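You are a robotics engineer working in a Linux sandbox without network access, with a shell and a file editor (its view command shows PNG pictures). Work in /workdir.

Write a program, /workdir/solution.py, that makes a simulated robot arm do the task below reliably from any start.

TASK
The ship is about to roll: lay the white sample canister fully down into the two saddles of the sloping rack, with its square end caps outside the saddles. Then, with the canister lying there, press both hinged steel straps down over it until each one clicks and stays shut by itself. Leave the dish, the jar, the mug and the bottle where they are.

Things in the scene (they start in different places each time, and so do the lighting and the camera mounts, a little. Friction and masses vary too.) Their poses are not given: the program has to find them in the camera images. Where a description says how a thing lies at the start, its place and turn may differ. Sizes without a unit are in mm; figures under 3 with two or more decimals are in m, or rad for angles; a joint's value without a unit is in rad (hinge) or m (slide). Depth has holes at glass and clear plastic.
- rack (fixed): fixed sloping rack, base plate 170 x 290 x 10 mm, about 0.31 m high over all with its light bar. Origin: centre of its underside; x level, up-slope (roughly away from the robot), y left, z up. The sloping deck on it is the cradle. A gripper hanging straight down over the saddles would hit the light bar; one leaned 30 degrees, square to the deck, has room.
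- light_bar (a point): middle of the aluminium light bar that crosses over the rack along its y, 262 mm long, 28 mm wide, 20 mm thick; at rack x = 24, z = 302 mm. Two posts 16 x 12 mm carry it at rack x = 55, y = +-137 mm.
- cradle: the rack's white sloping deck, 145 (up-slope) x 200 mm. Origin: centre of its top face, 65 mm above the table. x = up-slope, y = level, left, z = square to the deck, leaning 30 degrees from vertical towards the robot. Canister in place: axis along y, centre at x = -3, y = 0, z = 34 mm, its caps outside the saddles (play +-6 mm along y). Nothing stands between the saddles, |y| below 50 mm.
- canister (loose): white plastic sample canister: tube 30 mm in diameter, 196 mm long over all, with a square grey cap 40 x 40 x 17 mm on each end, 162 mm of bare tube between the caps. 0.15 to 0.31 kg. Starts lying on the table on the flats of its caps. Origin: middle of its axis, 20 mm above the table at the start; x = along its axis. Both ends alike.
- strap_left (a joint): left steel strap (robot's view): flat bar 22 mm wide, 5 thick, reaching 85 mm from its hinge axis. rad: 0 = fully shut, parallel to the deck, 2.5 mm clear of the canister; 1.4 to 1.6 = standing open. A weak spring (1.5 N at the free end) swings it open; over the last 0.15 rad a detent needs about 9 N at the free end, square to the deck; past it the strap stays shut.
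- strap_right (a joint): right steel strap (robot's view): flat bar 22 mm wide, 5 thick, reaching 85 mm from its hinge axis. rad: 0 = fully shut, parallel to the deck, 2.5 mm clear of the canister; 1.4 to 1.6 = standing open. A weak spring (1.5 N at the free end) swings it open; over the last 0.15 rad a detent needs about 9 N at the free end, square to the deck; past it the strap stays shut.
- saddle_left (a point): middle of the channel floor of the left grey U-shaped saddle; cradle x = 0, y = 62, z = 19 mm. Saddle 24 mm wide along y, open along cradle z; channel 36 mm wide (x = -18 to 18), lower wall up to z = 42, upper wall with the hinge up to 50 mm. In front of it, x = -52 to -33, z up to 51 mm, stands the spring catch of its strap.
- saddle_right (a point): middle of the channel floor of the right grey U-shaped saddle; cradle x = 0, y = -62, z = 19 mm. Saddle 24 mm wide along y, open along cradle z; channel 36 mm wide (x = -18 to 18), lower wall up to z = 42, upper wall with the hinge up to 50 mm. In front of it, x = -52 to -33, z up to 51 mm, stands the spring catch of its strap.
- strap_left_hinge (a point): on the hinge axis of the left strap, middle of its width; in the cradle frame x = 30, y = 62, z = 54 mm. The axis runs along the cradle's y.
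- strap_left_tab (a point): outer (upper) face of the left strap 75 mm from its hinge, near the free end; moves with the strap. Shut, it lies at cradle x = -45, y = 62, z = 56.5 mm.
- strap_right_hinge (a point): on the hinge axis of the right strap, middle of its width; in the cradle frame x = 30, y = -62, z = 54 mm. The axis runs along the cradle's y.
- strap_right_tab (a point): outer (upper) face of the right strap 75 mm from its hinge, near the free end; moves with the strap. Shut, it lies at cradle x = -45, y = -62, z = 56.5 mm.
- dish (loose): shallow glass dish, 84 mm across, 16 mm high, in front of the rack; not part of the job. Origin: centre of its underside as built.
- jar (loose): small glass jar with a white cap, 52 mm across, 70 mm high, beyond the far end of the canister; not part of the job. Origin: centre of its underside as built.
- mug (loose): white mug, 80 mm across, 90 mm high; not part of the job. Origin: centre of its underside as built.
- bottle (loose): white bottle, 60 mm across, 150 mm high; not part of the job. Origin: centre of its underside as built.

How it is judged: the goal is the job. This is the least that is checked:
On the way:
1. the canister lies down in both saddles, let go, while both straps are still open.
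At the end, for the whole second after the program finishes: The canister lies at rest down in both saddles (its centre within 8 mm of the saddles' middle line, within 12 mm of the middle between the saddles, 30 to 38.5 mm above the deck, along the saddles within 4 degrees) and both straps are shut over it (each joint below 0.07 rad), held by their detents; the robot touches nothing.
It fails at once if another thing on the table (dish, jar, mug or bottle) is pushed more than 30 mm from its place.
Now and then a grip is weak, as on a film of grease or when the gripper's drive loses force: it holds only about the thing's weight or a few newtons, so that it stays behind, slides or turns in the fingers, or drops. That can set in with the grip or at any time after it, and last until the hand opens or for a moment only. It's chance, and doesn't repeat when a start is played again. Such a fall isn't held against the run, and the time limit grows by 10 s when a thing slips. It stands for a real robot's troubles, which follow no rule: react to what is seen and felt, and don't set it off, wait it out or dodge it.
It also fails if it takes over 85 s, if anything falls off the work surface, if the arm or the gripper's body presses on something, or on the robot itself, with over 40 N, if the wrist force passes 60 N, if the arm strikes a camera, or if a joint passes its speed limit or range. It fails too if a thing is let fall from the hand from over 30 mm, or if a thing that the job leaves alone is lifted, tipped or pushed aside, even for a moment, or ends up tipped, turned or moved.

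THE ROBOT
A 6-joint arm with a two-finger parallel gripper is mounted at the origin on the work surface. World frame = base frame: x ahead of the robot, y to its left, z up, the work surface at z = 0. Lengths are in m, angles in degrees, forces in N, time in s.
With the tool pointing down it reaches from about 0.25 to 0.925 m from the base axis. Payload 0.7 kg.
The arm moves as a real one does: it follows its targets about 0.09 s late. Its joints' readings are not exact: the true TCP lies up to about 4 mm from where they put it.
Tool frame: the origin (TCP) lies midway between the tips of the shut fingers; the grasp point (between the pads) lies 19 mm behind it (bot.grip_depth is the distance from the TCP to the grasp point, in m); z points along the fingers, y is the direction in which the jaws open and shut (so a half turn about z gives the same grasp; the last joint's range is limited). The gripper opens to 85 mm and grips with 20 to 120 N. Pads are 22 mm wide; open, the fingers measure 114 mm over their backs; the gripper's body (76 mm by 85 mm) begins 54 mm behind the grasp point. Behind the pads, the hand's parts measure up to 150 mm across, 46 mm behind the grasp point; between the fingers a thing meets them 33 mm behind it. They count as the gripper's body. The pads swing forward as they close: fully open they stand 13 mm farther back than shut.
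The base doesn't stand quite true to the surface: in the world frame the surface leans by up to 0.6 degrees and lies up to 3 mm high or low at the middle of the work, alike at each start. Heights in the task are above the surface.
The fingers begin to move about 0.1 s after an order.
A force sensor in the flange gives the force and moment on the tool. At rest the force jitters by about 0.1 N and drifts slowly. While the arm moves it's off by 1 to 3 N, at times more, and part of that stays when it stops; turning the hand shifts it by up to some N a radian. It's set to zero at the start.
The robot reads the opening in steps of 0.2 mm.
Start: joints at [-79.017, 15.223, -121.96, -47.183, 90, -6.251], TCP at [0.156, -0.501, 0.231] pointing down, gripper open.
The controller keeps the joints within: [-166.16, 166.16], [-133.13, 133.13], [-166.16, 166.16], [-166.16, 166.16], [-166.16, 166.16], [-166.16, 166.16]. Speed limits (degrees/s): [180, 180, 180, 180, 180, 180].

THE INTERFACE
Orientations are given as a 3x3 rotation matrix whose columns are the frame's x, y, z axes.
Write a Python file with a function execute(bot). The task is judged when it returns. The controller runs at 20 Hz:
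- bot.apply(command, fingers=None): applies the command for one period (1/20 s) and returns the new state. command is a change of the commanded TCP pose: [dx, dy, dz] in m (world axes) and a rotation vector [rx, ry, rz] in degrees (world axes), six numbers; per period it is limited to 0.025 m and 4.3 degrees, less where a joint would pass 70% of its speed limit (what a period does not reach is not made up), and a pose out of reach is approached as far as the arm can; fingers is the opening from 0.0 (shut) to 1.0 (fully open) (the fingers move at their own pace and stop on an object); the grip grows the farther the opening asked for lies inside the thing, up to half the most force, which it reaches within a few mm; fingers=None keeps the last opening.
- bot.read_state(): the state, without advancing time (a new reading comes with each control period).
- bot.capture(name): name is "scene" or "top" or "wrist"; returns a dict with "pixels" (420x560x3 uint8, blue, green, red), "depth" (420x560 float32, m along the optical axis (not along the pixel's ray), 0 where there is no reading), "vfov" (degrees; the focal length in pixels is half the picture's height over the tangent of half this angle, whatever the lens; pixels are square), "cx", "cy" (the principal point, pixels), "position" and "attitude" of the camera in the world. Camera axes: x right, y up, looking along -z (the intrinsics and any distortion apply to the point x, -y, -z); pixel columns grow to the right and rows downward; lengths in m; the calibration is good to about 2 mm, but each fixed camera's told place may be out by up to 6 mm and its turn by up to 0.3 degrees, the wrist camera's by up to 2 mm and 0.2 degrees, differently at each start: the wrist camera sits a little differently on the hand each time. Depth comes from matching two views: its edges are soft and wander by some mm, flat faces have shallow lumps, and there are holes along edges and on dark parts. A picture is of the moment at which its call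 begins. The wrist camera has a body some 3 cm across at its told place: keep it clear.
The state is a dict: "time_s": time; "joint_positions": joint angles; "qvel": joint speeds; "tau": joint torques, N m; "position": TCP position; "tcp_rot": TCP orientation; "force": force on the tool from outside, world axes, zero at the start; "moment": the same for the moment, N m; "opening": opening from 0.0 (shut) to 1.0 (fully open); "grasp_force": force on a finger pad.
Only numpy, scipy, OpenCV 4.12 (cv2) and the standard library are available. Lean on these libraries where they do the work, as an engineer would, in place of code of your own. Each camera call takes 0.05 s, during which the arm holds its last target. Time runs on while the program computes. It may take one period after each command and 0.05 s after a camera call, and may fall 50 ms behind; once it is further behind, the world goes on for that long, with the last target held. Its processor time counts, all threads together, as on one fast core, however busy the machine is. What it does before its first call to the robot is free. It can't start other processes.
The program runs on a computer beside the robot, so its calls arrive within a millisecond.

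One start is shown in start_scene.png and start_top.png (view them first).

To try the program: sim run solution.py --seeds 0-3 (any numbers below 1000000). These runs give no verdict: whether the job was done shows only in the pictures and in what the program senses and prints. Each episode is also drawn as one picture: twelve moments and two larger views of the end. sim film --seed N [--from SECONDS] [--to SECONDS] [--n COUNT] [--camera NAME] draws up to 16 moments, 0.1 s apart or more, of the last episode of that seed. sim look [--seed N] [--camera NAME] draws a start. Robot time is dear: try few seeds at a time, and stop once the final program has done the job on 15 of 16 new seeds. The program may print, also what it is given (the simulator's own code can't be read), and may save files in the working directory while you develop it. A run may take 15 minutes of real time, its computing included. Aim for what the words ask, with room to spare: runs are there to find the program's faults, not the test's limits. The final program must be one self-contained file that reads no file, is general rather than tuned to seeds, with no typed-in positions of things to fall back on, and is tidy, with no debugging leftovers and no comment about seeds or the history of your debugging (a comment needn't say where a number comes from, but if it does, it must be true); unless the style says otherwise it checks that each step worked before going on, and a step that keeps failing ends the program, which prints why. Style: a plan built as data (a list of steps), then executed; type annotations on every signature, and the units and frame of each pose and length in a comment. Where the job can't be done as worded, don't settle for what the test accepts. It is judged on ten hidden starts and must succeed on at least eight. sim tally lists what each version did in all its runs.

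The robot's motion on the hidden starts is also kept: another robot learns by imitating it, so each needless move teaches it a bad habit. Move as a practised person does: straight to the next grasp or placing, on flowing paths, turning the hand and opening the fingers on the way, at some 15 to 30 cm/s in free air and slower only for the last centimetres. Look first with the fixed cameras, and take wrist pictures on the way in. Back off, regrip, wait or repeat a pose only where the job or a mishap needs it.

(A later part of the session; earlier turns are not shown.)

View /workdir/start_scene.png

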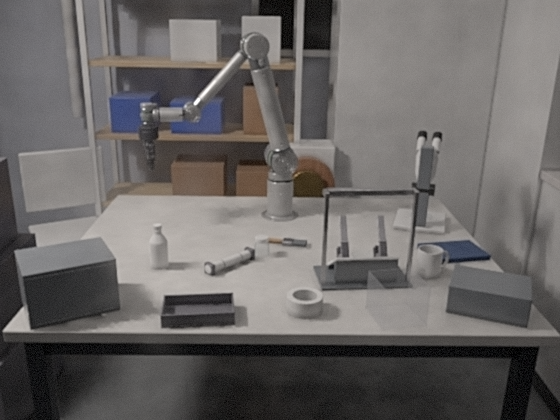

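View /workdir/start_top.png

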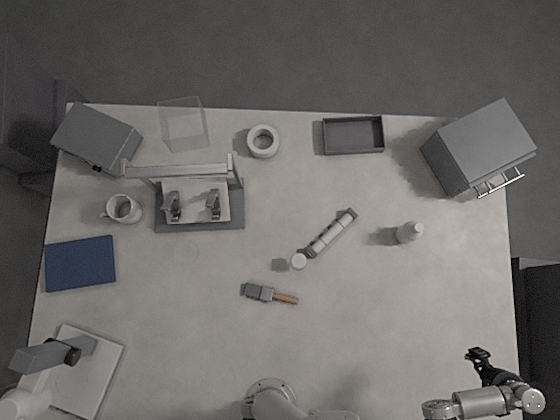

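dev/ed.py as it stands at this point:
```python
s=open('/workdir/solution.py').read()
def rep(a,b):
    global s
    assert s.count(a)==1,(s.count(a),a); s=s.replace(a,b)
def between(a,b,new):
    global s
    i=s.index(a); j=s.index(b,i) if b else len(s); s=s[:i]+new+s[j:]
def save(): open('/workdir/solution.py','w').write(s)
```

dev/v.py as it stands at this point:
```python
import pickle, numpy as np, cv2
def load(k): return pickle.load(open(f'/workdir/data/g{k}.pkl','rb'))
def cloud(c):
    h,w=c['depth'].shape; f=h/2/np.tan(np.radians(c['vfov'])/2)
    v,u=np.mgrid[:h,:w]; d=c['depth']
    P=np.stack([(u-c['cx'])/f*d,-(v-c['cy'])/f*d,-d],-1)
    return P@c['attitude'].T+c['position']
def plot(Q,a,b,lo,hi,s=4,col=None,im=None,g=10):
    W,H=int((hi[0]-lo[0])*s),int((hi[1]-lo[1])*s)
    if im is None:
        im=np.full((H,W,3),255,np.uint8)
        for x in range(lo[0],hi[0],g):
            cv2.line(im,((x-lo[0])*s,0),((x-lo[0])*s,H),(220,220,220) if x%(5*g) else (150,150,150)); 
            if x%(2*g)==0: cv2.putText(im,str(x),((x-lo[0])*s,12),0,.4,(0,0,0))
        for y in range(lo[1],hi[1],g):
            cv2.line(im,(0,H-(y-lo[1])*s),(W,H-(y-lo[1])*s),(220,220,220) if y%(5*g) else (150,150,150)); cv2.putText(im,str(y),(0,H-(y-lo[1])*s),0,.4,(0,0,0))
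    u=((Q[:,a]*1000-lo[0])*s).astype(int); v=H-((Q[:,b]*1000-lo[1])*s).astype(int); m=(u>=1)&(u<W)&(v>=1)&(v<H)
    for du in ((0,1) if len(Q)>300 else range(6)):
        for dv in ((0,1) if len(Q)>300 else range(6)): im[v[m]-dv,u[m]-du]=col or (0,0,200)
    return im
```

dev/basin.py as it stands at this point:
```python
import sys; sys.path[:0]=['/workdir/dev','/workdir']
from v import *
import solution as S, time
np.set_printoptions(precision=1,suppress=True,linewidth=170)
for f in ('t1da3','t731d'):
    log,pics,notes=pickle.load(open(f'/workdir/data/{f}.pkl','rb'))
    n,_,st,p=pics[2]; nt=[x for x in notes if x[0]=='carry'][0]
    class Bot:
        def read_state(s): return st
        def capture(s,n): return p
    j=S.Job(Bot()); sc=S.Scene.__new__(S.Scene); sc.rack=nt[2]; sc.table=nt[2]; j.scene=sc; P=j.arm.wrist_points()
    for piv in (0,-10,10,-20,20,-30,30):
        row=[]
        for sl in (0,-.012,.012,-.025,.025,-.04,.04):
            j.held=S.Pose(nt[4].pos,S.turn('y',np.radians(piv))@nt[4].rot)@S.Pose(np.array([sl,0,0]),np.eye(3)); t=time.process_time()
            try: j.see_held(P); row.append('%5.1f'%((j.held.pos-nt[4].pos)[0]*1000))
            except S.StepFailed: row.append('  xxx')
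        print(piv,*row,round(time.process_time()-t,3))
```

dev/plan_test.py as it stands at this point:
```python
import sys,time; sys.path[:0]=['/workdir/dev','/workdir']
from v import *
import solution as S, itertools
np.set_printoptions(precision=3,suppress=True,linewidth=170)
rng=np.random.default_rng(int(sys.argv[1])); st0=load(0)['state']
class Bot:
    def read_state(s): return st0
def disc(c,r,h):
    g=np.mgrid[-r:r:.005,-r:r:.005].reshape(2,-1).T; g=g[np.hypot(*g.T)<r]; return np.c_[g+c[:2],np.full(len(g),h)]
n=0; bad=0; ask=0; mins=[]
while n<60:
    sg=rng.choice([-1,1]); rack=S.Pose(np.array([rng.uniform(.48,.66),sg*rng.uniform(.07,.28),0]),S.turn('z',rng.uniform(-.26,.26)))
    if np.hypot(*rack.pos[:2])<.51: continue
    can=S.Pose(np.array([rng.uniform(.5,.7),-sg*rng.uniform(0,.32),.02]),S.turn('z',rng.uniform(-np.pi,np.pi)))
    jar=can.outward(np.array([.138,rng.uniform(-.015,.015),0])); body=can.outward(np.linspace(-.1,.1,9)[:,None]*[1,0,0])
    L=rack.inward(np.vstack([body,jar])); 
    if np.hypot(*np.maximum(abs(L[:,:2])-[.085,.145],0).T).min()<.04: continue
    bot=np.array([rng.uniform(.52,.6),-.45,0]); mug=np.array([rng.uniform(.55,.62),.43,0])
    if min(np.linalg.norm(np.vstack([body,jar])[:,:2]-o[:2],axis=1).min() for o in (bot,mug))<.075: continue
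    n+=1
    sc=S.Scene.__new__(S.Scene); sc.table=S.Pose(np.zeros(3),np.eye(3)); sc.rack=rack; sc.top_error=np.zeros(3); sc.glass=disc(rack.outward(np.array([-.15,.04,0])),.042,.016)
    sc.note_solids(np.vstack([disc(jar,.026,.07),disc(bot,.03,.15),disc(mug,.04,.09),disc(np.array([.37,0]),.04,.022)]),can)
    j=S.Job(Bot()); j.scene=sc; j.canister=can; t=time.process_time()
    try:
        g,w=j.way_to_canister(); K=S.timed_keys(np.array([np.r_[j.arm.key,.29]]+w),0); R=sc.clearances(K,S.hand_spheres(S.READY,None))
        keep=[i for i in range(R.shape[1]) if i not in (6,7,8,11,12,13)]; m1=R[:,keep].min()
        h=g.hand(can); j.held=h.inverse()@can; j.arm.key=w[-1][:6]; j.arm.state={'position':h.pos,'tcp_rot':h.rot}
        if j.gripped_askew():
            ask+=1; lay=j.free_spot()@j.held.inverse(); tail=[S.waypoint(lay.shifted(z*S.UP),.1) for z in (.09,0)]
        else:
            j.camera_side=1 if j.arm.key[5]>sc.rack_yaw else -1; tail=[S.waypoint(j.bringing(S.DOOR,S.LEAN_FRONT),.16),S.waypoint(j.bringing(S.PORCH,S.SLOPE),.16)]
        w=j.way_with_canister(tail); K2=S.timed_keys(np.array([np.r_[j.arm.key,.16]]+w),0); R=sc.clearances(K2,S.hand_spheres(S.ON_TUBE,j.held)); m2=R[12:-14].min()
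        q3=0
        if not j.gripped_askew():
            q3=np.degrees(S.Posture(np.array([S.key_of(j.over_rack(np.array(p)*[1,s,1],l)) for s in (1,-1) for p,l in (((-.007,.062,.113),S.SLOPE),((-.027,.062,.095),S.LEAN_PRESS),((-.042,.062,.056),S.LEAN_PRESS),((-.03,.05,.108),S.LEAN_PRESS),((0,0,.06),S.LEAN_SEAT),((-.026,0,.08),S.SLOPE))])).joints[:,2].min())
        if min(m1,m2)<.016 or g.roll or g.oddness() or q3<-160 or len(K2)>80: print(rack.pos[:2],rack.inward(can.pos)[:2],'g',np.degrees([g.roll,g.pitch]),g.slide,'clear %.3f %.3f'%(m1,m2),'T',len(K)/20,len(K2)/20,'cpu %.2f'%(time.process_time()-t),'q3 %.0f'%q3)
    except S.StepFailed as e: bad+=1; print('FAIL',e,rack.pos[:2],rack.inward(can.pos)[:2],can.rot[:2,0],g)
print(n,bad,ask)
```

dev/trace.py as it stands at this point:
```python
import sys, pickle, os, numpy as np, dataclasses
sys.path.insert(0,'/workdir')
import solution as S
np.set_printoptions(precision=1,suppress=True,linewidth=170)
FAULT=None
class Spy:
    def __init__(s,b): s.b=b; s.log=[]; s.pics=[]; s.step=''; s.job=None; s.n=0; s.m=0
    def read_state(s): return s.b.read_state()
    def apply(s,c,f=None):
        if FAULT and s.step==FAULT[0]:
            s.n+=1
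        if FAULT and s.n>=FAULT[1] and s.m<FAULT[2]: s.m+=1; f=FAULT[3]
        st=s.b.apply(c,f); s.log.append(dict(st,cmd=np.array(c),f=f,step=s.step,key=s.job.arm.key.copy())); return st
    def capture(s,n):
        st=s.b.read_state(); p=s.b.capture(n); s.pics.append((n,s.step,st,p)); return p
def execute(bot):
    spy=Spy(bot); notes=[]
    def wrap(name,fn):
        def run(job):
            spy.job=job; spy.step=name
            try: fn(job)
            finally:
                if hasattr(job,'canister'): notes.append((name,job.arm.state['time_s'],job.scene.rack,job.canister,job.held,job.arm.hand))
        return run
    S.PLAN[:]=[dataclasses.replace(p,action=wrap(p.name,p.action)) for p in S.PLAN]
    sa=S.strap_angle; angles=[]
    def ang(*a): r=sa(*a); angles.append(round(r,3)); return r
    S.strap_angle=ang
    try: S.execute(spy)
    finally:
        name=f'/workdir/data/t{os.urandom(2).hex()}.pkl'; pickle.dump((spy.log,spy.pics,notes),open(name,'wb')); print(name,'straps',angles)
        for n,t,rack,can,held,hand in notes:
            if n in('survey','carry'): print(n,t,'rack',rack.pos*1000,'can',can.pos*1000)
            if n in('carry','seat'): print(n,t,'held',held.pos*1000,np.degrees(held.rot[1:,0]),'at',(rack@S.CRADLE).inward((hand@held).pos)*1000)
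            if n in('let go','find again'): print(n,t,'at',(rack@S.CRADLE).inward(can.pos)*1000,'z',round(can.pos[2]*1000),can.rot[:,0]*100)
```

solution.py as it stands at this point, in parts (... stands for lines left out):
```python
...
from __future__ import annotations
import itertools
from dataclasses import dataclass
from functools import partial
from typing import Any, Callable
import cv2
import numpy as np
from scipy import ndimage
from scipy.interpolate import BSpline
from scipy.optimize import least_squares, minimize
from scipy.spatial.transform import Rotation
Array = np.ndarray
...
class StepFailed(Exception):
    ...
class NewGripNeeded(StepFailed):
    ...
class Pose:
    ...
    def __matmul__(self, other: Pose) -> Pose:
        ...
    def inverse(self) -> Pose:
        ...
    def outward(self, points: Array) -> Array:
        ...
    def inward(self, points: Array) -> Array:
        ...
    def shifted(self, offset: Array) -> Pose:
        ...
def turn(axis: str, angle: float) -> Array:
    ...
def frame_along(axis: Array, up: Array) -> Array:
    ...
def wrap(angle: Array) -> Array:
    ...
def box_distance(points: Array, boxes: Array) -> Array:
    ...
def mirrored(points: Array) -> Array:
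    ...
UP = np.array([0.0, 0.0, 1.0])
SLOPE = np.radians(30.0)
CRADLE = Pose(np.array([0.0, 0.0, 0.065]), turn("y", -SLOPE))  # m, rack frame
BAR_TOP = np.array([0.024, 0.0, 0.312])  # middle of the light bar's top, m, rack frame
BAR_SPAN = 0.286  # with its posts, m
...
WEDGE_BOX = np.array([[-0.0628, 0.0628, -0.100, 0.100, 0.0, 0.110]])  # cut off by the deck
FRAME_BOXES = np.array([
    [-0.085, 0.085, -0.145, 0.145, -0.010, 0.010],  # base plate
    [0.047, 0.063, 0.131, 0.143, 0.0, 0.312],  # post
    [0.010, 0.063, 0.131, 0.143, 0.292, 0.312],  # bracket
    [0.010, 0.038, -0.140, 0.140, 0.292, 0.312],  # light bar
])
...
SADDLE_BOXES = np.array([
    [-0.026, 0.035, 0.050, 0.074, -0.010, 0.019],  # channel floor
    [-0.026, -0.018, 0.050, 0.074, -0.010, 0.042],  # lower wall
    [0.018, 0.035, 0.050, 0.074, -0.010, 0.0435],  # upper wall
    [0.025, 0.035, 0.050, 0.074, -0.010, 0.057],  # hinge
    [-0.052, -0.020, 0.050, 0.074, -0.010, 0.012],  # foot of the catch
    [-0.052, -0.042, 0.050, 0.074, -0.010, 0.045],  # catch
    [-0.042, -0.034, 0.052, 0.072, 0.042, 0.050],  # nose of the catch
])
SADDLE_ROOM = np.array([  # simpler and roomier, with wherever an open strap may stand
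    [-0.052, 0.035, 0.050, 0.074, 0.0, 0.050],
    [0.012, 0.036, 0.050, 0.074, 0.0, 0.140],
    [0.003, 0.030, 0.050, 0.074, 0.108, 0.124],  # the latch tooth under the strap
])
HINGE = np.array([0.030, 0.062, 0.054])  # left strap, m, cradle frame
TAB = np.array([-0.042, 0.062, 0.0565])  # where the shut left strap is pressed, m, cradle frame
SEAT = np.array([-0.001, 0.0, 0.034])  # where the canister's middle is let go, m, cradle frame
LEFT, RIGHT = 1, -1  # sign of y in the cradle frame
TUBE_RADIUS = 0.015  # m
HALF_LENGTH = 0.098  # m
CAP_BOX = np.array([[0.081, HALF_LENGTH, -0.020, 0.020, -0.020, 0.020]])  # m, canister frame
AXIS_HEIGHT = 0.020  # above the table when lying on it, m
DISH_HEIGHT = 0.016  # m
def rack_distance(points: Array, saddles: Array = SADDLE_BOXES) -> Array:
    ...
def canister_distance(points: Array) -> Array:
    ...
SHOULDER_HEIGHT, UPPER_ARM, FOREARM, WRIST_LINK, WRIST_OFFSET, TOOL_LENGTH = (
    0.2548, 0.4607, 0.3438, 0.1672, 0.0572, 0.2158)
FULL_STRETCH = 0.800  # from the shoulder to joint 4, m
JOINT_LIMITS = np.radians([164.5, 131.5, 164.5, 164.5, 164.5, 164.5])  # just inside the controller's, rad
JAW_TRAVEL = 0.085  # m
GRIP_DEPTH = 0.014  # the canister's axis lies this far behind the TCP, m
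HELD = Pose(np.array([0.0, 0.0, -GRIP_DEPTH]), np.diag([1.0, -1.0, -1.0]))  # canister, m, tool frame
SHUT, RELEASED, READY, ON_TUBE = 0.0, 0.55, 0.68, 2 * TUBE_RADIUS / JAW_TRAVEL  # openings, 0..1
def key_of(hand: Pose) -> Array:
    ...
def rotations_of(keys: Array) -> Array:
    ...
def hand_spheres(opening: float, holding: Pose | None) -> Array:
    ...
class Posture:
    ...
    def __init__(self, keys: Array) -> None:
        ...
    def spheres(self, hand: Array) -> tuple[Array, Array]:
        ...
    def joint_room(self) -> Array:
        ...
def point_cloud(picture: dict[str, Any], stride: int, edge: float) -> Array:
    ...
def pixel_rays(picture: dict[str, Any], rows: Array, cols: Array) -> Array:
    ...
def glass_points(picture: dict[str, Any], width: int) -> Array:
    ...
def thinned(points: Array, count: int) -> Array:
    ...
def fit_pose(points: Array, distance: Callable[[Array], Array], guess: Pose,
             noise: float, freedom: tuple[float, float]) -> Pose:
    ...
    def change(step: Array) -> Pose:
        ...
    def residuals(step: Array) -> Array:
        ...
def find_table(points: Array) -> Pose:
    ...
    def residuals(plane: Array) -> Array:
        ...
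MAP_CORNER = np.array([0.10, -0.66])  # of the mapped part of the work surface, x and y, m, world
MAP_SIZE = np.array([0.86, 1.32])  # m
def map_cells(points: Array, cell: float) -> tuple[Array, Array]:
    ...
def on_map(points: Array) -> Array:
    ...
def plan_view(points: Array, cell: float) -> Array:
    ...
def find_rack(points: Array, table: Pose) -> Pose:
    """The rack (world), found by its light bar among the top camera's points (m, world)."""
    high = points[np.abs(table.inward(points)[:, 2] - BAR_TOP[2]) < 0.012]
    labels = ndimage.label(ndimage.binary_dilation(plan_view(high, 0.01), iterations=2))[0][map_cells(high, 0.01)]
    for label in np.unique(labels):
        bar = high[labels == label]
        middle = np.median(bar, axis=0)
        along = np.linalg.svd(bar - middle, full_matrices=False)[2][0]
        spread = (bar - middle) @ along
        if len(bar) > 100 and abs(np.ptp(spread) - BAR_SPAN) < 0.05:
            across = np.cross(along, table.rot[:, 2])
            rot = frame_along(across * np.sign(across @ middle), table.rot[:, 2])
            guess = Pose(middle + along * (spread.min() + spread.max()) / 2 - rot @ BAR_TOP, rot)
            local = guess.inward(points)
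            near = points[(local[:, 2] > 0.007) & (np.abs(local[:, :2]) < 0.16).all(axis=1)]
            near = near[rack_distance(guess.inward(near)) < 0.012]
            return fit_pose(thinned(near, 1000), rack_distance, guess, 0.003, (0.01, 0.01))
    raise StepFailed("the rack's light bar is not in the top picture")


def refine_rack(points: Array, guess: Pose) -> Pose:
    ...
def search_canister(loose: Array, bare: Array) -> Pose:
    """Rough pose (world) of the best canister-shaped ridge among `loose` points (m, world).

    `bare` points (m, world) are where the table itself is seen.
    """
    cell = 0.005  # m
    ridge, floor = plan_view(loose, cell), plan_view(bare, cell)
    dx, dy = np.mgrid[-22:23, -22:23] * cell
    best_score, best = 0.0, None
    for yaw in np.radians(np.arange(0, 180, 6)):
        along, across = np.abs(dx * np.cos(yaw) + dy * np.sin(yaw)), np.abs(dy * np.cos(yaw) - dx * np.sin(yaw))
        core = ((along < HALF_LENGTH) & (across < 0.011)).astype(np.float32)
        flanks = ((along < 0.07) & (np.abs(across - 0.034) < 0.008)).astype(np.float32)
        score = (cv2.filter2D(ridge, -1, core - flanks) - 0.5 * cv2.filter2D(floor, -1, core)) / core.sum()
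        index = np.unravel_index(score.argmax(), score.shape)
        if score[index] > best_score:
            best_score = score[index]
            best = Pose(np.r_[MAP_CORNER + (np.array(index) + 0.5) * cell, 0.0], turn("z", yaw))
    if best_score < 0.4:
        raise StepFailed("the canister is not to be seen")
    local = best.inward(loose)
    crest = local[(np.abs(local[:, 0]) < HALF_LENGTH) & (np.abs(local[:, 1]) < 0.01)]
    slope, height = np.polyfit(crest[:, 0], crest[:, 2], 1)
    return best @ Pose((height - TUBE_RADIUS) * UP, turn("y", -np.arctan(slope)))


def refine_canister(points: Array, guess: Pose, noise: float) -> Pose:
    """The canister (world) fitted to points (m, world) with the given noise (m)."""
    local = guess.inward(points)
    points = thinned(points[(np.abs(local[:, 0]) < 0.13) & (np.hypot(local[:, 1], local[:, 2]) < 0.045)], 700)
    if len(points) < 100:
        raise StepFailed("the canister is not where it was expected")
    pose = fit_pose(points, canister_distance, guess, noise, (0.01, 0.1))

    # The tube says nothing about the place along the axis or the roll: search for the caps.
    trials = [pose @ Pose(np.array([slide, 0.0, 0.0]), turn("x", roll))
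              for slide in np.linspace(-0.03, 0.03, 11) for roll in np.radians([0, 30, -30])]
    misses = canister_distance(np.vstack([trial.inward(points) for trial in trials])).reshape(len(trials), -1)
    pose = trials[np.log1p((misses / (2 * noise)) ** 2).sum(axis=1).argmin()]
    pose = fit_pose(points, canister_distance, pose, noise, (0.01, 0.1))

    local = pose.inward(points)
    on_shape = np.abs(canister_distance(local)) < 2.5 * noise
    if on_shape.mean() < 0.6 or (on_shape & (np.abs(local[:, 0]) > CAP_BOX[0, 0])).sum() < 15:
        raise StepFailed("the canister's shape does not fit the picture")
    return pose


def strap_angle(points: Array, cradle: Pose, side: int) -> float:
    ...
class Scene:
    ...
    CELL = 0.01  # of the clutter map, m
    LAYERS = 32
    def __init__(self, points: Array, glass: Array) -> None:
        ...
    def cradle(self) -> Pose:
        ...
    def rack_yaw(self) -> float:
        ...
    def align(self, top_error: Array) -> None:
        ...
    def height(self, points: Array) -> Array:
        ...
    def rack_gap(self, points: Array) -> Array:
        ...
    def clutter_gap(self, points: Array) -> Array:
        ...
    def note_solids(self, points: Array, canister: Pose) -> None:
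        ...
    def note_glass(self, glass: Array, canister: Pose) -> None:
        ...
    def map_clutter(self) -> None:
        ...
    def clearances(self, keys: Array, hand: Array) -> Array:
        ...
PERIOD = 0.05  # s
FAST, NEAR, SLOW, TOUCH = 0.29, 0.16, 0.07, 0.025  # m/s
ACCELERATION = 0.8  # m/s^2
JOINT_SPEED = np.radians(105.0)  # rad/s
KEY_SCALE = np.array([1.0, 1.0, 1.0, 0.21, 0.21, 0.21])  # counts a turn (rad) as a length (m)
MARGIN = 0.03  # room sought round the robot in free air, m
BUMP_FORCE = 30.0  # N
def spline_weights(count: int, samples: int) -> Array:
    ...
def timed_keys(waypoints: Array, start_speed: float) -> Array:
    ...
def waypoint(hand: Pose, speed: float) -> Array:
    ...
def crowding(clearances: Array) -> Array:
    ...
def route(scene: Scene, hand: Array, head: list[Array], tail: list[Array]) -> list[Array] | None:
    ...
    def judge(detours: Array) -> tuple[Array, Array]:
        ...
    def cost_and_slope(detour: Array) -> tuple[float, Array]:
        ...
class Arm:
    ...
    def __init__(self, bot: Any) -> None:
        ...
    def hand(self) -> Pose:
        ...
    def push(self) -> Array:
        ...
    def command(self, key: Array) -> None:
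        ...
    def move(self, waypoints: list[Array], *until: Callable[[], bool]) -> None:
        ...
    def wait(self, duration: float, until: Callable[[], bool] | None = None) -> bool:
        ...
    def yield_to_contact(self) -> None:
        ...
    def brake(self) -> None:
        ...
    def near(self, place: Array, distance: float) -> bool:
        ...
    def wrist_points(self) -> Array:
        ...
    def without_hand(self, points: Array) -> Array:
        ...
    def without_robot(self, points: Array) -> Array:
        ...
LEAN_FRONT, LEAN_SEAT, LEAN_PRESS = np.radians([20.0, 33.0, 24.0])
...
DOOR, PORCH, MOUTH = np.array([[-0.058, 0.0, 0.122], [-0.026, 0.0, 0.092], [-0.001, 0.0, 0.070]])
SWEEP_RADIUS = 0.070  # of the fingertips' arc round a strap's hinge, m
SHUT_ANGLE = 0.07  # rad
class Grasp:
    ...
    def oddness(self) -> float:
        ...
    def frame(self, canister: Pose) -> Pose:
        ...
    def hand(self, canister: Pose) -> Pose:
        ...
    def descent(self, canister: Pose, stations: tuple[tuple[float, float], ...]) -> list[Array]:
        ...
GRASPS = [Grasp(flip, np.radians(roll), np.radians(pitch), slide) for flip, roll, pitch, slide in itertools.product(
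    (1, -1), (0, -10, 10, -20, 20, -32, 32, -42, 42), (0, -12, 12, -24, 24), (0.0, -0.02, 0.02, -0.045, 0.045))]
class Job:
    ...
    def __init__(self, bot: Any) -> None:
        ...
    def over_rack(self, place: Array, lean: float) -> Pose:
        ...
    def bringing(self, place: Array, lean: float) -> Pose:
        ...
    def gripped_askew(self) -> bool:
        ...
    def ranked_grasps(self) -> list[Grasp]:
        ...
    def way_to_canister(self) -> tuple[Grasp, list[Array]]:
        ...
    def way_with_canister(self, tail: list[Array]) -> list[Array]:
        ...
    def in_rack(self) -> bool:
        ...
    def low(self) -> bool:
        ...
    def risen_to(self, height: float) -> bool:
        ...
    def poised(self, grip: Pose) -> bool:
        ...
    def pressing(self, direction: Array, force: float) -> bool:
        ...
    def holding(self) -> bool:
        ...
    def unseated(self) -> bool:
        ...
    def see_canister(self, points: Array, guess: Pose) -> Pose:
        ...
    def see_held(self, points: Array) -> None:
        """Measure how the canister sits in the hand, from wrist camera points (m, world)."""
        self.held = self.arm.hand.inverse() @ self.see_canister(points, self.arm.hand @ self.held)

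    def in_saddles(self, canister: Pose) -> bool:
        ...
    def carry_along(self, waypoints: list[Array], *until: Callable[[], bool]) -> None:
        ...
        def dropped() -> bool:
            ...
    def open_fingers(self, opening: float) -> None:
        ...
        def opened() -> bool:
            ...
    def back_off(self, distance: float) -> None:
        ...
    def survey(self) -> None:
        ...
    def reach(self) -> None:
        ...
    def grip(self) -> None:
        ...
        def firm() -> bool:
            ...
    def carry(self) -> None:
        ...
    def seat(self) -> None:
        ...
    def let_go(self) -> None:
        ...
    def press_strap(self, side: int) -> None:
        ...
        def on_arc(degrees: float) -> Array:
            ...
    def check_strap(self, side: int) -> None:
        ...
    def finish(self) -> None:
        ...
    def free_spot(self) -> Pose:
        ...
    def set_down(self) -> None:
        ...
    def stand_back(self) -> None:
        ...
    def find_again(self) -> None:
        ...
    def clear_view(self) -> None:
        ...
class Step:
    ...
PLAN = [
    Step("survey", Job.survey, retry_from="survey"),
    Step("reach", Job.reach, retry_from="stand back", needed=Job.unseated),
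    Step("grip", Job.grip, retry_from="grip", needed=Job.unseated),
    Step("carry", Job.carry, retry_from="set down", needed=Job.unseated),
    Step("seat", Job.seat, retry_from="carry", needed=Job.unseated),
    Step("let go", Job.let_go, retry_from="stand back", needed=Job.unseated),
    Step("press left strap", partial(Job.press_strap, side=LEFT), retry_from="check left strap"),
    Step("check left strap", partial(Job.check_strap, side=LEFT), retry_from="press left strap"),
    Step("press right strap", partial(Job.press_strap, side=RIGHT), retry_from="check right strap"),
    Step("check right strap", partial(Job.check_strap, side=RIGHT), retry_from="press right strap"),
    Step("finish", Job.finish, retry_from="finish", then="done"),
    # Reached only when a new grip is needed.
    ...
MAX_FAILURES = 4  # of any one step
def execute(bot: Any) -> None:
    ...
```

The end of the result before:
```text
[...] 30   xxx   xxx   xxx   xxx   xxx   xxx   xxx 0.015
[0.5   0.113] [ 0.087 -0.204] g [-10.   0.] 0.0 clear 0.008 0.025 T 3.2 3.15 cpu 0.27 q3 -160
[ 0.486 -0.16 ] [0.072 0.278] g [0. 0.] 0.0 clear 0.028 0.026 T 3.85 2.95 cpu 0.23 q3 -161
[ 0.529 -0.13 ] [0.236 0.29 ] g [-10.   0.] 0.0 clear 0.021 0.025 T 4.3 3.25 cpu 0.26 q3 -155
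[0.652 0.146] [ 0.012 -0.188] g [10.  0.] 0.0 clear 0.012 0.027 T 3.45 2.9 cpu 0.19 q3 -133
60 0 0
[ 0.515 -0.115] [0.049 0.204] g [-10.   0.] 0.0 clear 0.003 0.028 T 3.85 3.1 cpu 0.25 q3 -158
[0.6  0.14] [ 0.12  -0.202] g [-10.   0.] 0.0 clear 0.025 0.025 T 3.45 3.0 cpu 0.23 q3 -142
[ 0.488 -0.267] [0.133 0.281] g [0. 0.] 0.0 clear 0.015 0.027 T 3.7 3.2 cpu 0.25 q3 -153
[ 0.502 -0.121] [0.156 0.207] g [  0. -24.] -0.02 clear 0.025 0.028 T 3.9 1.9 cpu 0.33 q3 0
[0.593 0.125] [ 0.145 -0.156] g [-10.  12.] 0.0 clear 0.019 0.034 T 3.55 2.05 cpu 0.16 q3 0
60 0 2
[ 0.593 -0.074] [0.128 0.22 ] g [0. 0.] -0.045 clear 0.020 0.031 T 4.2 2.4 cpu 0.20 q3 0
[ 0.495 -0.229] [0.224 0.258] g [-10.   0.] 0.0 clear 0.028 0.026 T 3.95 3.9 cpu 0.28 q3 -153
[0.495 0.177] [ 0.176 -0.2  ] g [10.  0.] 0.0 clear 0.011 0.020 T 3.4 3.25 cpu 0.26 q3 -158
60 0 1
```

```bash
cd /workdir; python3 - <<'E'
import sys; sys.path.insert(0,'dev')
from ed import *
rep("""        self.held = self.arm.hand.inverse() @ self.see_canister(points, self.arm.hand @ self.held)
""","""        hand = self.arm.hand
        near = thinned(points[np.linalg.norm(points - hand.pos, axis=1) < 0.11], 1500)
        near = near[rack_distance(self.scene.rack.inward(near)) > 0.004]
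        guesses = [hand @ HELD @ Pose(np.zeros(3), turn("y", pivot)) @ HELD.inverse() @ self.held
                   for pivot in np.radians([0, -10, 10, -20, 20, -30, 30, -40, 40])]
        support = [(np.abs(canister_distance(guess.inward(near))) < 0.006).sum() for guess in guesses]
        self.held = hand.inverse() @ self.see_canister(points, guesses[np.argmax(support)])
""")
rep("(on_shape & (np.abs(local[:, 0]) > CAP_BOX[0, 0])).sum() < 15:","(on_shape & on_cap).sum() < 10:")
rep("    if on_shape.mean()","    on_cap = (np.abs(local[:, 0]) > CAP_BOX[0, 0]) & (np.hypot(local[:, 1], local[:, 2]) > TUBE_RADIUS + 0.002)\n    if on_shape.mean()")
save()
E
sed -i "s/m1=R\[:,keep\].min()/m1=R[:,keep].min(); w1=np.unravel_index(R[:,keep].argmin(),R[:,keep].shape); w1=(int(w1[0]-len(K)),keep[w1[1]])/; s/'clear %.3f/w1,'clear %.3f/" dev/plan_test.py
export OMP_NUM_THREADS=1 OPENBLAS_NUM_THREADS=1; python3 dev/basin.py; for i in 1 3 4; do python3 dev/plan_test.py $i > /tmp/p$i 2>&1 & done; wait; cat /tmp/p[134]
cat > dev/surv.py <<'E'
import sys,glob; sys.path[:0]=['/workdir/dev','/workdir']
from v import *
import solution as S
src=open('/workdir/solution.py').read()
src=src.replace("    if best_score < 0.4:","    print('score %.2f'%best_score,end=' ')\n    if best_score < 0.4:").replace("    if on_shape.mean()","    print('on %.2f cap %d'%(on_shape.mean(),(on_shape&on_cap).sum()),end=' ')\n    if on_shape.mean()").replace("        if len(bar) > 100","        print('bar',len(bar),np.ptp(spread).round(3),end=' ')\n        if len(bar) > 100")
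exec(compile(src,'s','exec'),S.__dict__)
for f in sorted(glob.glob('/workdir/data/t*.pkl')):
    log,pics,notes=pickle.load(open(f,'rb')); st,p=pics[0][2:]
    class Bot:
        def read_state(s): return st
        def capture(s,n): return p
    j=S.Job(Bot()); j.survey()
    P=j.arm.without_robot(S.on_map(S.point_cloud(p,1,.06))); h=j.scene.height(P); lo=P[(h>.024)&(h<.052)]; lo=lo[(j.scene.rack_gap(lo)>.008)&(S.canister_distance(j.canister.inward(lo))>.02)]
    print('| runner-up',end=' ')
    try: S.search_canister(lo,P[h<.01])
    except Exception: pass
    print(f[-9:])
E
python3 dev/surv.py
```

```text
0  -0.0   1.3  -0.0   1.3  -0.0   1.3   1.4 0.014
-10   0.0   1.3  -0.0   1.3  -0.0   1.3   1.4 0.015
10  -0.0   1.3  -0.0   1.3  -0.0   1.3   1.3 0.015
-20   0.0   1.3  -0.0   1.3  -0.0   1.3   1.2 0.016
20  -0.0   1.3  -0.0   1.3  -0.0   1.3   1.3 0.016
-30   0.0   1.3  -0.0   1.3  -0.0   1.3   1.4 0.016
30  -0.0   1.3  -0.0   1.3  -0.0   1.3   1.3 0.015
0  -0.0   0.6  -0.0   0.7  -0.0   0.8   0.7 0.015
-10  -0.0   0.6  -0.0   0.6  -0.0   0.8   0.7 0.015
10   0.0   0.7  -0.0   0.7  -0.0   0.8   0.7 0.017
-20   0.2   0.7  -0.0   0.6   0.0   0.8   0.7 0.017
20   0.0   0.7  -0.0   0.7  -0.0   0.8   0.8 0.015
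-30   0.2   0.6  -0.0   0.6   0.0   0.8   0.4 0.014
30   0.0   0.7  -0.0   0.6   0.0   0.8   0.3 0.016
[0.5   0.113] [ 0.087 -0.204] g [-10.   0.] 0.0 (-1, 10) clear 0.008 0.025 T 3.2 3.15 cpu 0.23 q3 -160
[ 0.486 -0.16 ] [0.072 0.278] g [0. 0.] 0.0 (-25, 10) clear 0.028 0.026 T 3.85 2.95 cpu 0.21 q3 -161
[ 0.529 -0.13 ] [0.236 0.29 ] g [-10.   0.] 0.0 (-1, 21) clear 0.021 0.025 T 4.3 3.25 cpu 0.22 q3 -155
[0.652 0.146] [ 0.012 -0.188] g [10.  0.] 0.0 (-1, 15) clear 0.012 0.027 T 3.45 2.9 cpu 0.18 q3 -133
60 0 0
[ 0.515 -0.115] [0.049 0.204] g [-10.   0.] 0.0 (-1, 10) clear 0.003 0.028 T 3.85 3.1 cpu 0.26 q3 -158
[0.6  0.14] [ 0.12  -0.202] g [-10.   0.] 0.0 (-1, 10) clear 0.025 0.025 T 3.45 3.0 cpu 0.23 q3 -142
[ 0.488 -0.267] [0.133 0.281] g [0. 0.] 0.0 (-12, 21) clear 0.015 0.027 T 3.7 3.2 cpu 0.26 q3 -153
[ 0.502 -0.121] [0.156 0.207] g [  0. -24.] -0.02 (-15, 21) clear 0.025 0.028 T 3.9 1.9 cpu 0.33 q3 0
[0.593 0.125] [ 0.145 -0.156] g [-10.  12.] 0.0 (-1, 10) clear 0.019 0.034 T 3.55 2.05 cpu 0.16 q3 0
60 0 2
[ 0.593 -0.074] [0.128 0.22 ] g [0. 0.] -0.045 (-1, 21) clear 0.020 0.031 T 4.2 2.4 cpu 0.19 q3 0
[ 0.495 -0.229] [0.224 0.258] g [-10.   0.] 0.0 (-35, 10) clear 0.028 0.026 T 3.95 3.9 cpu 0.25 q3 -153
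[0.495 0.177] [ 0.176 -0.2  ] g [10.  0.] 0.0 (-6, 17) clear 0.011 0.020 T 3.4 3.25 cpu 0.27 q3 -158
60 0 1
bar 135 0.057 bar 836 0.286 score 0.93 on 0.99 cap 140 | runner-up score 0.33 t1be7.pkl
bar 134 0.054 bar 723 0.277 score 0.92 on 0.99 cap 97 | runner-up score 0.30 t1da3.pkl
bar 143 0.058 bar 810 0.281 score 0.94 on 0.98 cap 110 | runner-up score 0.36 t3544.pkl
bar 134 0.058 bar 805 0.276 score 0.75 on 1.00 cap 101 | runner-up score 0.30 t5edb.pkl
bar 132 0.058 bar 735 0.28 score 0.98 on 1.00 cap 110 | runner-up score 0.32 t731d.pkl
bar 152 0.058 bar 864 0.285 score 0.94 on 0.99 cap 103 | runner-up score 0.35 tab86.pkl
bar 139 0.054 bar 874 0.28 score 0.94 on 0.95 cap 108 | runner-up score 0.33 tb6e2.pkl
bar 149 0.056 bar 865 0.281 score 0.90 on 0.97 cap 78 | runner-up score 0.32 tcc55.pkl
bar 154 0.061 bar 817 0.283 score 0.90 on 1.00 cap 88 | runner-up score 0.39 tfc07.pkl
```

```bash
cd /workdir; python3 - <<'E'
s=open('/workdir/dev/trace.py').read()
for n,f in dict(a=('carry',24,3,.42),b=('carry',42,3,.45),c=('seat',1,2,.42),d=('carry',20,1,.37)).items():
    open(f'/workdir/dev/f{n}.py','w').write(s.replace('FAULT=None',f'FAULT={f}'))
E
sim run dev/fb.py --seeds 6; sim run dev/fa.py --seeds 23; sim run dev/fc.py --seeds 21; sim run dev/fd.py --seeds 27
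```

```text
seed 6: ran (12.05 s, 1.65 s of it while the program computed)
  peaks (forces smoothed over 0.04 s; joint_speed as a share of its limit): {'wrist_N': 5.92, 'joint_speed': 0.44}
  printed:
    6.5 s: 'carry' failed: the canister is not where it was expected
    7.5 s: 'reach' failed: the hand has no room to grip the canister
    8.4 s: 'reach' failed: the hand has no room to grip the canister
    9.4 s: 'reach' failed: the hand has no room to grip the canister
    10.3 s: 'reach' failed: the hand has no room to grip the canister
    Giving up: 'reach' keeps failing.
    /workdir/data/t5c5d.pkl straps []
    survey 0.0 rack [490.7 186.2  -0.6] can [ 559.1 -114.5   20.5]
    carry 6.3167 rack [489.4 194.6   1.3] can [ 557.7 -106.1   22.3]
    carry 6.3167 held [  0.   0. -14.] [-0. -0.] at [-54.4 -14.  125.3]
    find again 7.4667 at [-105.5   -2.8   15.5] z 28 [-1.2 99.8 -5.4]
    find again 8.425 at [-106.1   -2.8   15.9] z 28 [-2.1 99.8 -5.3]
    find again 9.375 at [-105.5   -3.4   15.6] z 28 [-0.9 99.9 -5.4]
    find again 10.325 at [-105.4   -3.7   16.1] z 29 [-1.9 99.9 -4.9]
seed 6 drawn, picture: /workdir/pics/film_19_6.png
1 run
seed 23: ran (18.86 s, 0.71 s of it while the program computed)
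  peaks (forces smoothed over 0.04 s; joint_speed as a share of its limit): {'wrist_N': 11.69, 'joint_speed': 0.47}
  printed:
    5.7 s: 'carry' failed: the canister slipped out of the fingers
    17.6 s: the canister is seated and both straps are shut.
    /workdir/data/t07fa.pkl straps [-0.012, -0.001]
    survey 0.0 rack [584.6 135.6  -0.6] can [508.  -62.9  20.5]
    carry 5.5167 rack [584.3 144.1   2.2] can [507.7 -54.3  23.3]
    carry 5.5167 held [ -0.   0. -14.] [ 0. -0.] at [-78.6 -87.2 128.3]
    find again 6.6667 at [-142.4 -119.4   28. ] z 24 [-16.6  98.6   0.7]
    carry 10.0583 rack [581.3 143.5   2.3] can [425.8  53.6  24.2]
    carry 10.0583 held [ -0.1   0.3 -13.8] [-0.2 -0.2] at [-52.2  -9.8 121.5]
    seat 11.4083 held [ -1.    0.4 -13.9] [-0.1 -0.3] at [-0.2  0.8 34.1]
    let go 12.1083 at [-3.3  0.4 34.1] z 95 [18.2 98.3 -0.1]
seed 23 drawn, picture: /workdir/pics/film_20_23.png
1 run
seed 21: ran (20.26 s, 0.71 s of it while the program computed)
  peaks (forces smoothed over 0.04 s; joint_speed as a share of its limit): {'wrist_N': 10.98, 'joint_speed': 0.5}
  printed:
    6.8 s: 'seat' failed: the canister slipped out of the fingers
    19.0 s: the canister is seated and both straps are shut.
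    /workdir/data/t41d5.pkl straps [-0.012, -0.002]
    survey 0.0 rack [524.7 286.    4.4] can [ 547.8 -100.8   22.4]
    carry 6.3583 rack [515.3 279.    2. ] can [ 540.7 -103.3   22.1]
    carry 6.3583 held [  1.8   0.2 -12.2] [ 0. -0.] at [-54.3 -20.4 112.7]
    seat 6.7583 held [  1.8   0.2 -12.2] [ 0. -0.] at [-22.7  -0.3  90.2]
    find again 7.9083 at [-133.     9.2   24.7] z 23 [32.8 94.5 -1. ]
    carry 11.3583 rack [515.2 279.2   1.8] can [391.4 310.7  23.3]
    carry 11.3583 held [ -0.1   0.3 -13. ] [ 0.  -0.1] at [-52.7  -0.2 127.9]
    seat 12.7583 held [ -1.7   0.4 -13. ] [ 0.1 -0.1] at [-0.3  1.6 34. ]
    let go 13.4583 at [-2.8  0.2 34.1] z 95 [19.3 98.1 -0.5]
seed 21 drawn, picture: /workdir/pics/film_21_21.png
1 run
seed 27: ran (22.74 s, 0.74 s of it while the program computed)
  peaks (forces smoothed over 0.04 s; joint_speed as a share of its limit): {'wrist_N': 13.37, 'joint_speed': 0.5}
  printed:
    7.7 s: 'carry' failed: the canister has slid or turned in the fingers
    21.4 s: the canister is seated and both straps are shut.
    /workdir/data/te28e.pkl straps [-0.014, -0.01]
    survey 0.0 rack [ 573.4 -108.9    6. ] can [638.5 122.3  24.5]
    carry 7.575 rack [ 570.6 -102.1    1.1] can [635.7 129.2  19.6]
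    carry 7.575 held [-1.1  1.5 -1.4] [ 0. -0.] at [-61.5  22.9 103.1]
    find again 10.775 at [-168.5 -141.8   43. ] z 23 [ 9.2 99.6  0. ]
    carry 13.9417 rack [ 567.  -101.8    0.5] can [ 390.4 -225.1   22.7]
    carry 13.9417 held [ -0.1   1.4 -14.3] [-0. -0.] at [-52.4  -9.3 123.4]
    seat 15.2417 held [ -1.8   1.5 -14.3] [ 0.1 -0.1] at [-0.6  1.4 33.7]
    let go 15.9917 at [-2.1 -0.  33.6] z 94 [ 7.9 99.7 -0.1]
seed 27 drawn, picture: /workdir/pics/film_22_27.png
1 run
```

View /workdir/pics/film_19_6.png

View /workdir/pics/film_21_21.png

```bash
cd /workdir; cat > dev/replay.py <<'E'
import sys; sys.path[:0]=['/workdir/dev','/workdir']
from v import *
import solution as S
np.set_printoptions(precision=0,suppress=True,linewidth=200)
log,pics,notes=pickle.load(open('/workdir/data/t5c5d.pkl','rb'))
class Bot:
    i=0
    def read_state(s): return pics[s.i][2]
    def capture(s,n): s.i+=1; assert pics[s.i-1][0]==n; return pics[s.i-1][3]
b=Bot(); j=S.Job(b); j.survey(); j.scene.align(notes[1][3].pos-notes[0][3].pos); j.scene.rack=notes[3][2]
b.i=3; j.arm.state=b.read_state(); j.arm.key=S.key_of(j.arm.hand); j.find_again()
print(j.scene.rack.inward(j.canister.pos)*1000)
G=j.scene.rack.inward(j.scene.glass); G=G[(abs(G[:,:2])<.3).all(1)]; print(G.min(0)*1000,G.max(0)*1000)
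for g in S.GRASPS:
    if g.flip==1 and g.pitch==0 and abs(g.roll)<.4 and abs(g.slide)!=.02:
        k=np.array(g.descent(j.canister,((0,0),(.04,0),(.08,0),(.12,0))))[:,:6]; R=j.scene.clearances(k,S.hand_spheres(S.READY,None)); print(round(np.degrees(g.roll)),g.slide,[(int(a),int(c),round(R[a,c]*1000)) for a,c in zip(*np.nonzero(R<.003))])
print(len(j.ranked_grasps()))
E
python3 dev/replay.py
```

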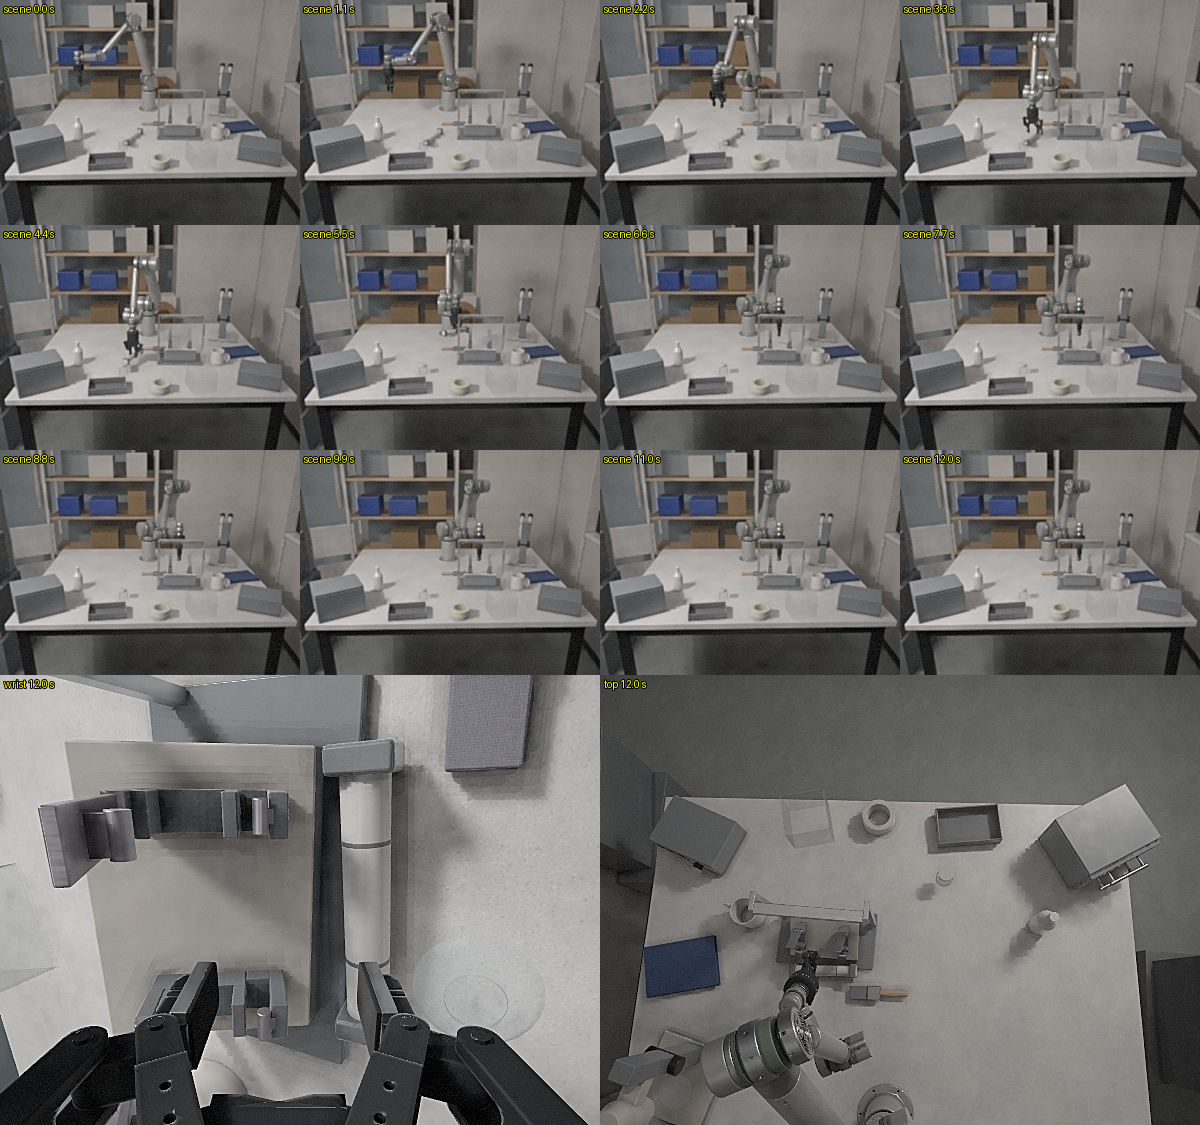

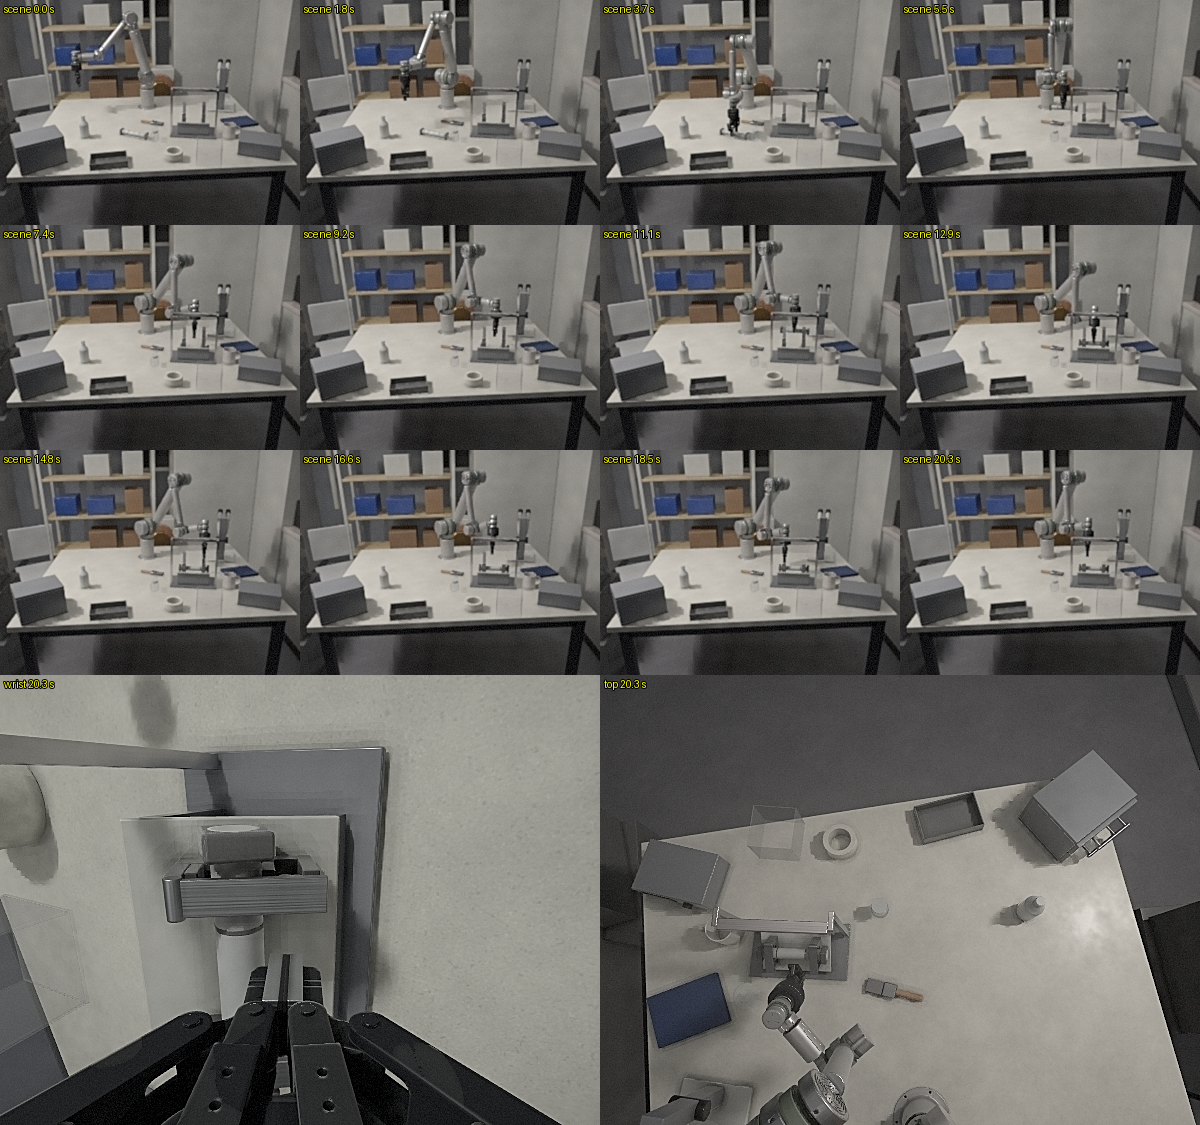

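```text
[-99.  -3.  26.]
[-211.    8.   12.] [300. 155.  22.]
0 0.0 [(0, 6, -1), (0, 7, 0), (0, 8, -3)]
0 -0.045 [(0, 2, -3), (0, 6, -4), (0, 7, -3), (0, 8, -3), (0, 9, -12), (0, 10, -5), (1, 1, -3), (1, 6, -1), (1, 8, -7), (1, 9, 1), (1, 10, -10), (2, 9, -7), (2, 10, -10), (3, 8, 1), (3, 9, -7)]
0 0.045 [(0, 2, 3), (0, 6, 2), (0, 7, 0), (0, 8, -5), (0, 9, -17), (0, 10, -9), (0, 11, 2), (0, 12, -2), (1, 8, -11), (1, 9, -1), (1, 10, -14), (2, 9, -7), (2, 10, -27), (3, 9, -18)]
-10 0.0 [(0, 6, -1), (0, 7, 0)]
-10 -0.045 [(0, 6, -5), (0, 7, -4), (0, 8, 0), (0, 9, -13), (1, 6, 3), (1, 8, -5), (1, 10, -5), (2, 10, -1)]
-10 0.045 [(0, 6, 2), (0, 7, -1), (0, 8, -4), (0, 9, -17), (0, 11, 0), (0, 12, -5), (0, 13, 3), (1, 8, -4), (1, 10, -1), (2, 10, 0)]
10 0.0 [(0, 6, 0), (0, 7, 0), (0, 8, -9), (0, 9, 3), (1, 5, -4)]
10 -0.045 [(0, 0, -5), (0, 1, -13), (0, 2, -26), (0, 3, -4), (0, 6, -3), (0, 7, -2), (0, 8, -9), (0, 9, -12), (0, 10, -13), (1, 0, -4), (1, 1, -26), (1, 2, -16), (1, 5, -12), (1, 6, -2), (1, 8, -6), (1, 9, -9), (1, 10, -11), (2, 0, -17), (2, 1, -9), (2, 6, -1), (2, 9, -7), (2, 10, -8), (3, 0, 0), (3, 8, -1), (3, 9, -5)]
10 0.045 [(0, 0, -5), (0, 1, -7), (0, 2, -24), (0, 3, -8), (0, 6, -2), (0, 7, -2), (0, 8, -9), (0, 9, -18), (0, 10, -24), (1, 0, 2), (1, 1, -23), (1, 2, -20), (1, 8, -11), (1, 9, -16), (1, 10, -21), (2, 0, -14), (2, 1, -12), (2, 7, -2), (2, 8, 3), (2, 9, -13), (2, 10, -25), (3, 0, -3), (3, 8, -4), (3, 9, -24), (3, 10, 0)]
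-20 0.0 [(0, 6, 0), (0, 7, 0)]
-20 -0.045 [(0, 6, 0), (0, 7, 0), (0, 8, 1), (0, 9, -12), (1, 8, 3)]
-20 0.045 [(0, 6, 2), (0, 7, -1), (0, 8, -1), (0, 9, -12), (0, 11, 2), (0, 12, -5), (0, 13, -4)]
20 0.0 [(0, 2, 0), (0, 5, 0), (0, 6, -5), (0, 7, -5), (0, 8, -14), (0, 9, -8), (1, 1, -1), (1, 2, -3), (1, 4, -10), (1, 5, -8), (2, 1, -2), (2, 3, -7), (2, 4, -23), (2, 5, 0), (3, 2, -19), (3, 3, -20)]
20 -0.045 [(0, 0, -14), (0, 1, -21), (0, 2, -30), (0, 3, -14), (0, 5, -5), (0, 6, -3), (0, 7, -3), (0, 8, -15), (0, 9, -12), (0, 10, -13), (0, 16, 1), (1, 0, -12), (1, 1, -30), (1, 2, -26), (1, 4, -14), (1, 5, -19), (1, 6, -3), (1, 8, -6), (1, 9, -9), (1, 10, -10), (2, 0, -21), (2, 1, -21), (2, 3, -11), (2, 4, -24), (2, 5, -6), (2, 6, -3), (2, 8, -3), (2, 9, -7), (2, 10, 2), (3, 0, -12), (3, 2, -23), (3, 3, -21), (3, 6, 3), (3, 8, -1)]
20 0.045 [(0, 0, -16), (0, 1, -18), (0, 2, -44), (0, 3, -31), (0, 6, -7), (0, 7, -7), (0, 8, -11), (0, 9, -18), (0, 10, -25), (0, 16, 0), (1, 0, -9), (1, 1, -46), (1, 2, -43), (1, 4, -7), (1, 8, -12), (1, 9, -20), (1, 10, -27), (2, 0, -37), (2, 1, -34), (2, 2, -4), (2, 3, -4), (2, 4, -22), (2, 7, -11), (2, 8, -13), (2, 9, -23), (2, 10, -11), (3, 0, -25), (3, 2, -16), (3, 3, -19), (3, 8, -16), (3, 9, -11)]
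0
```

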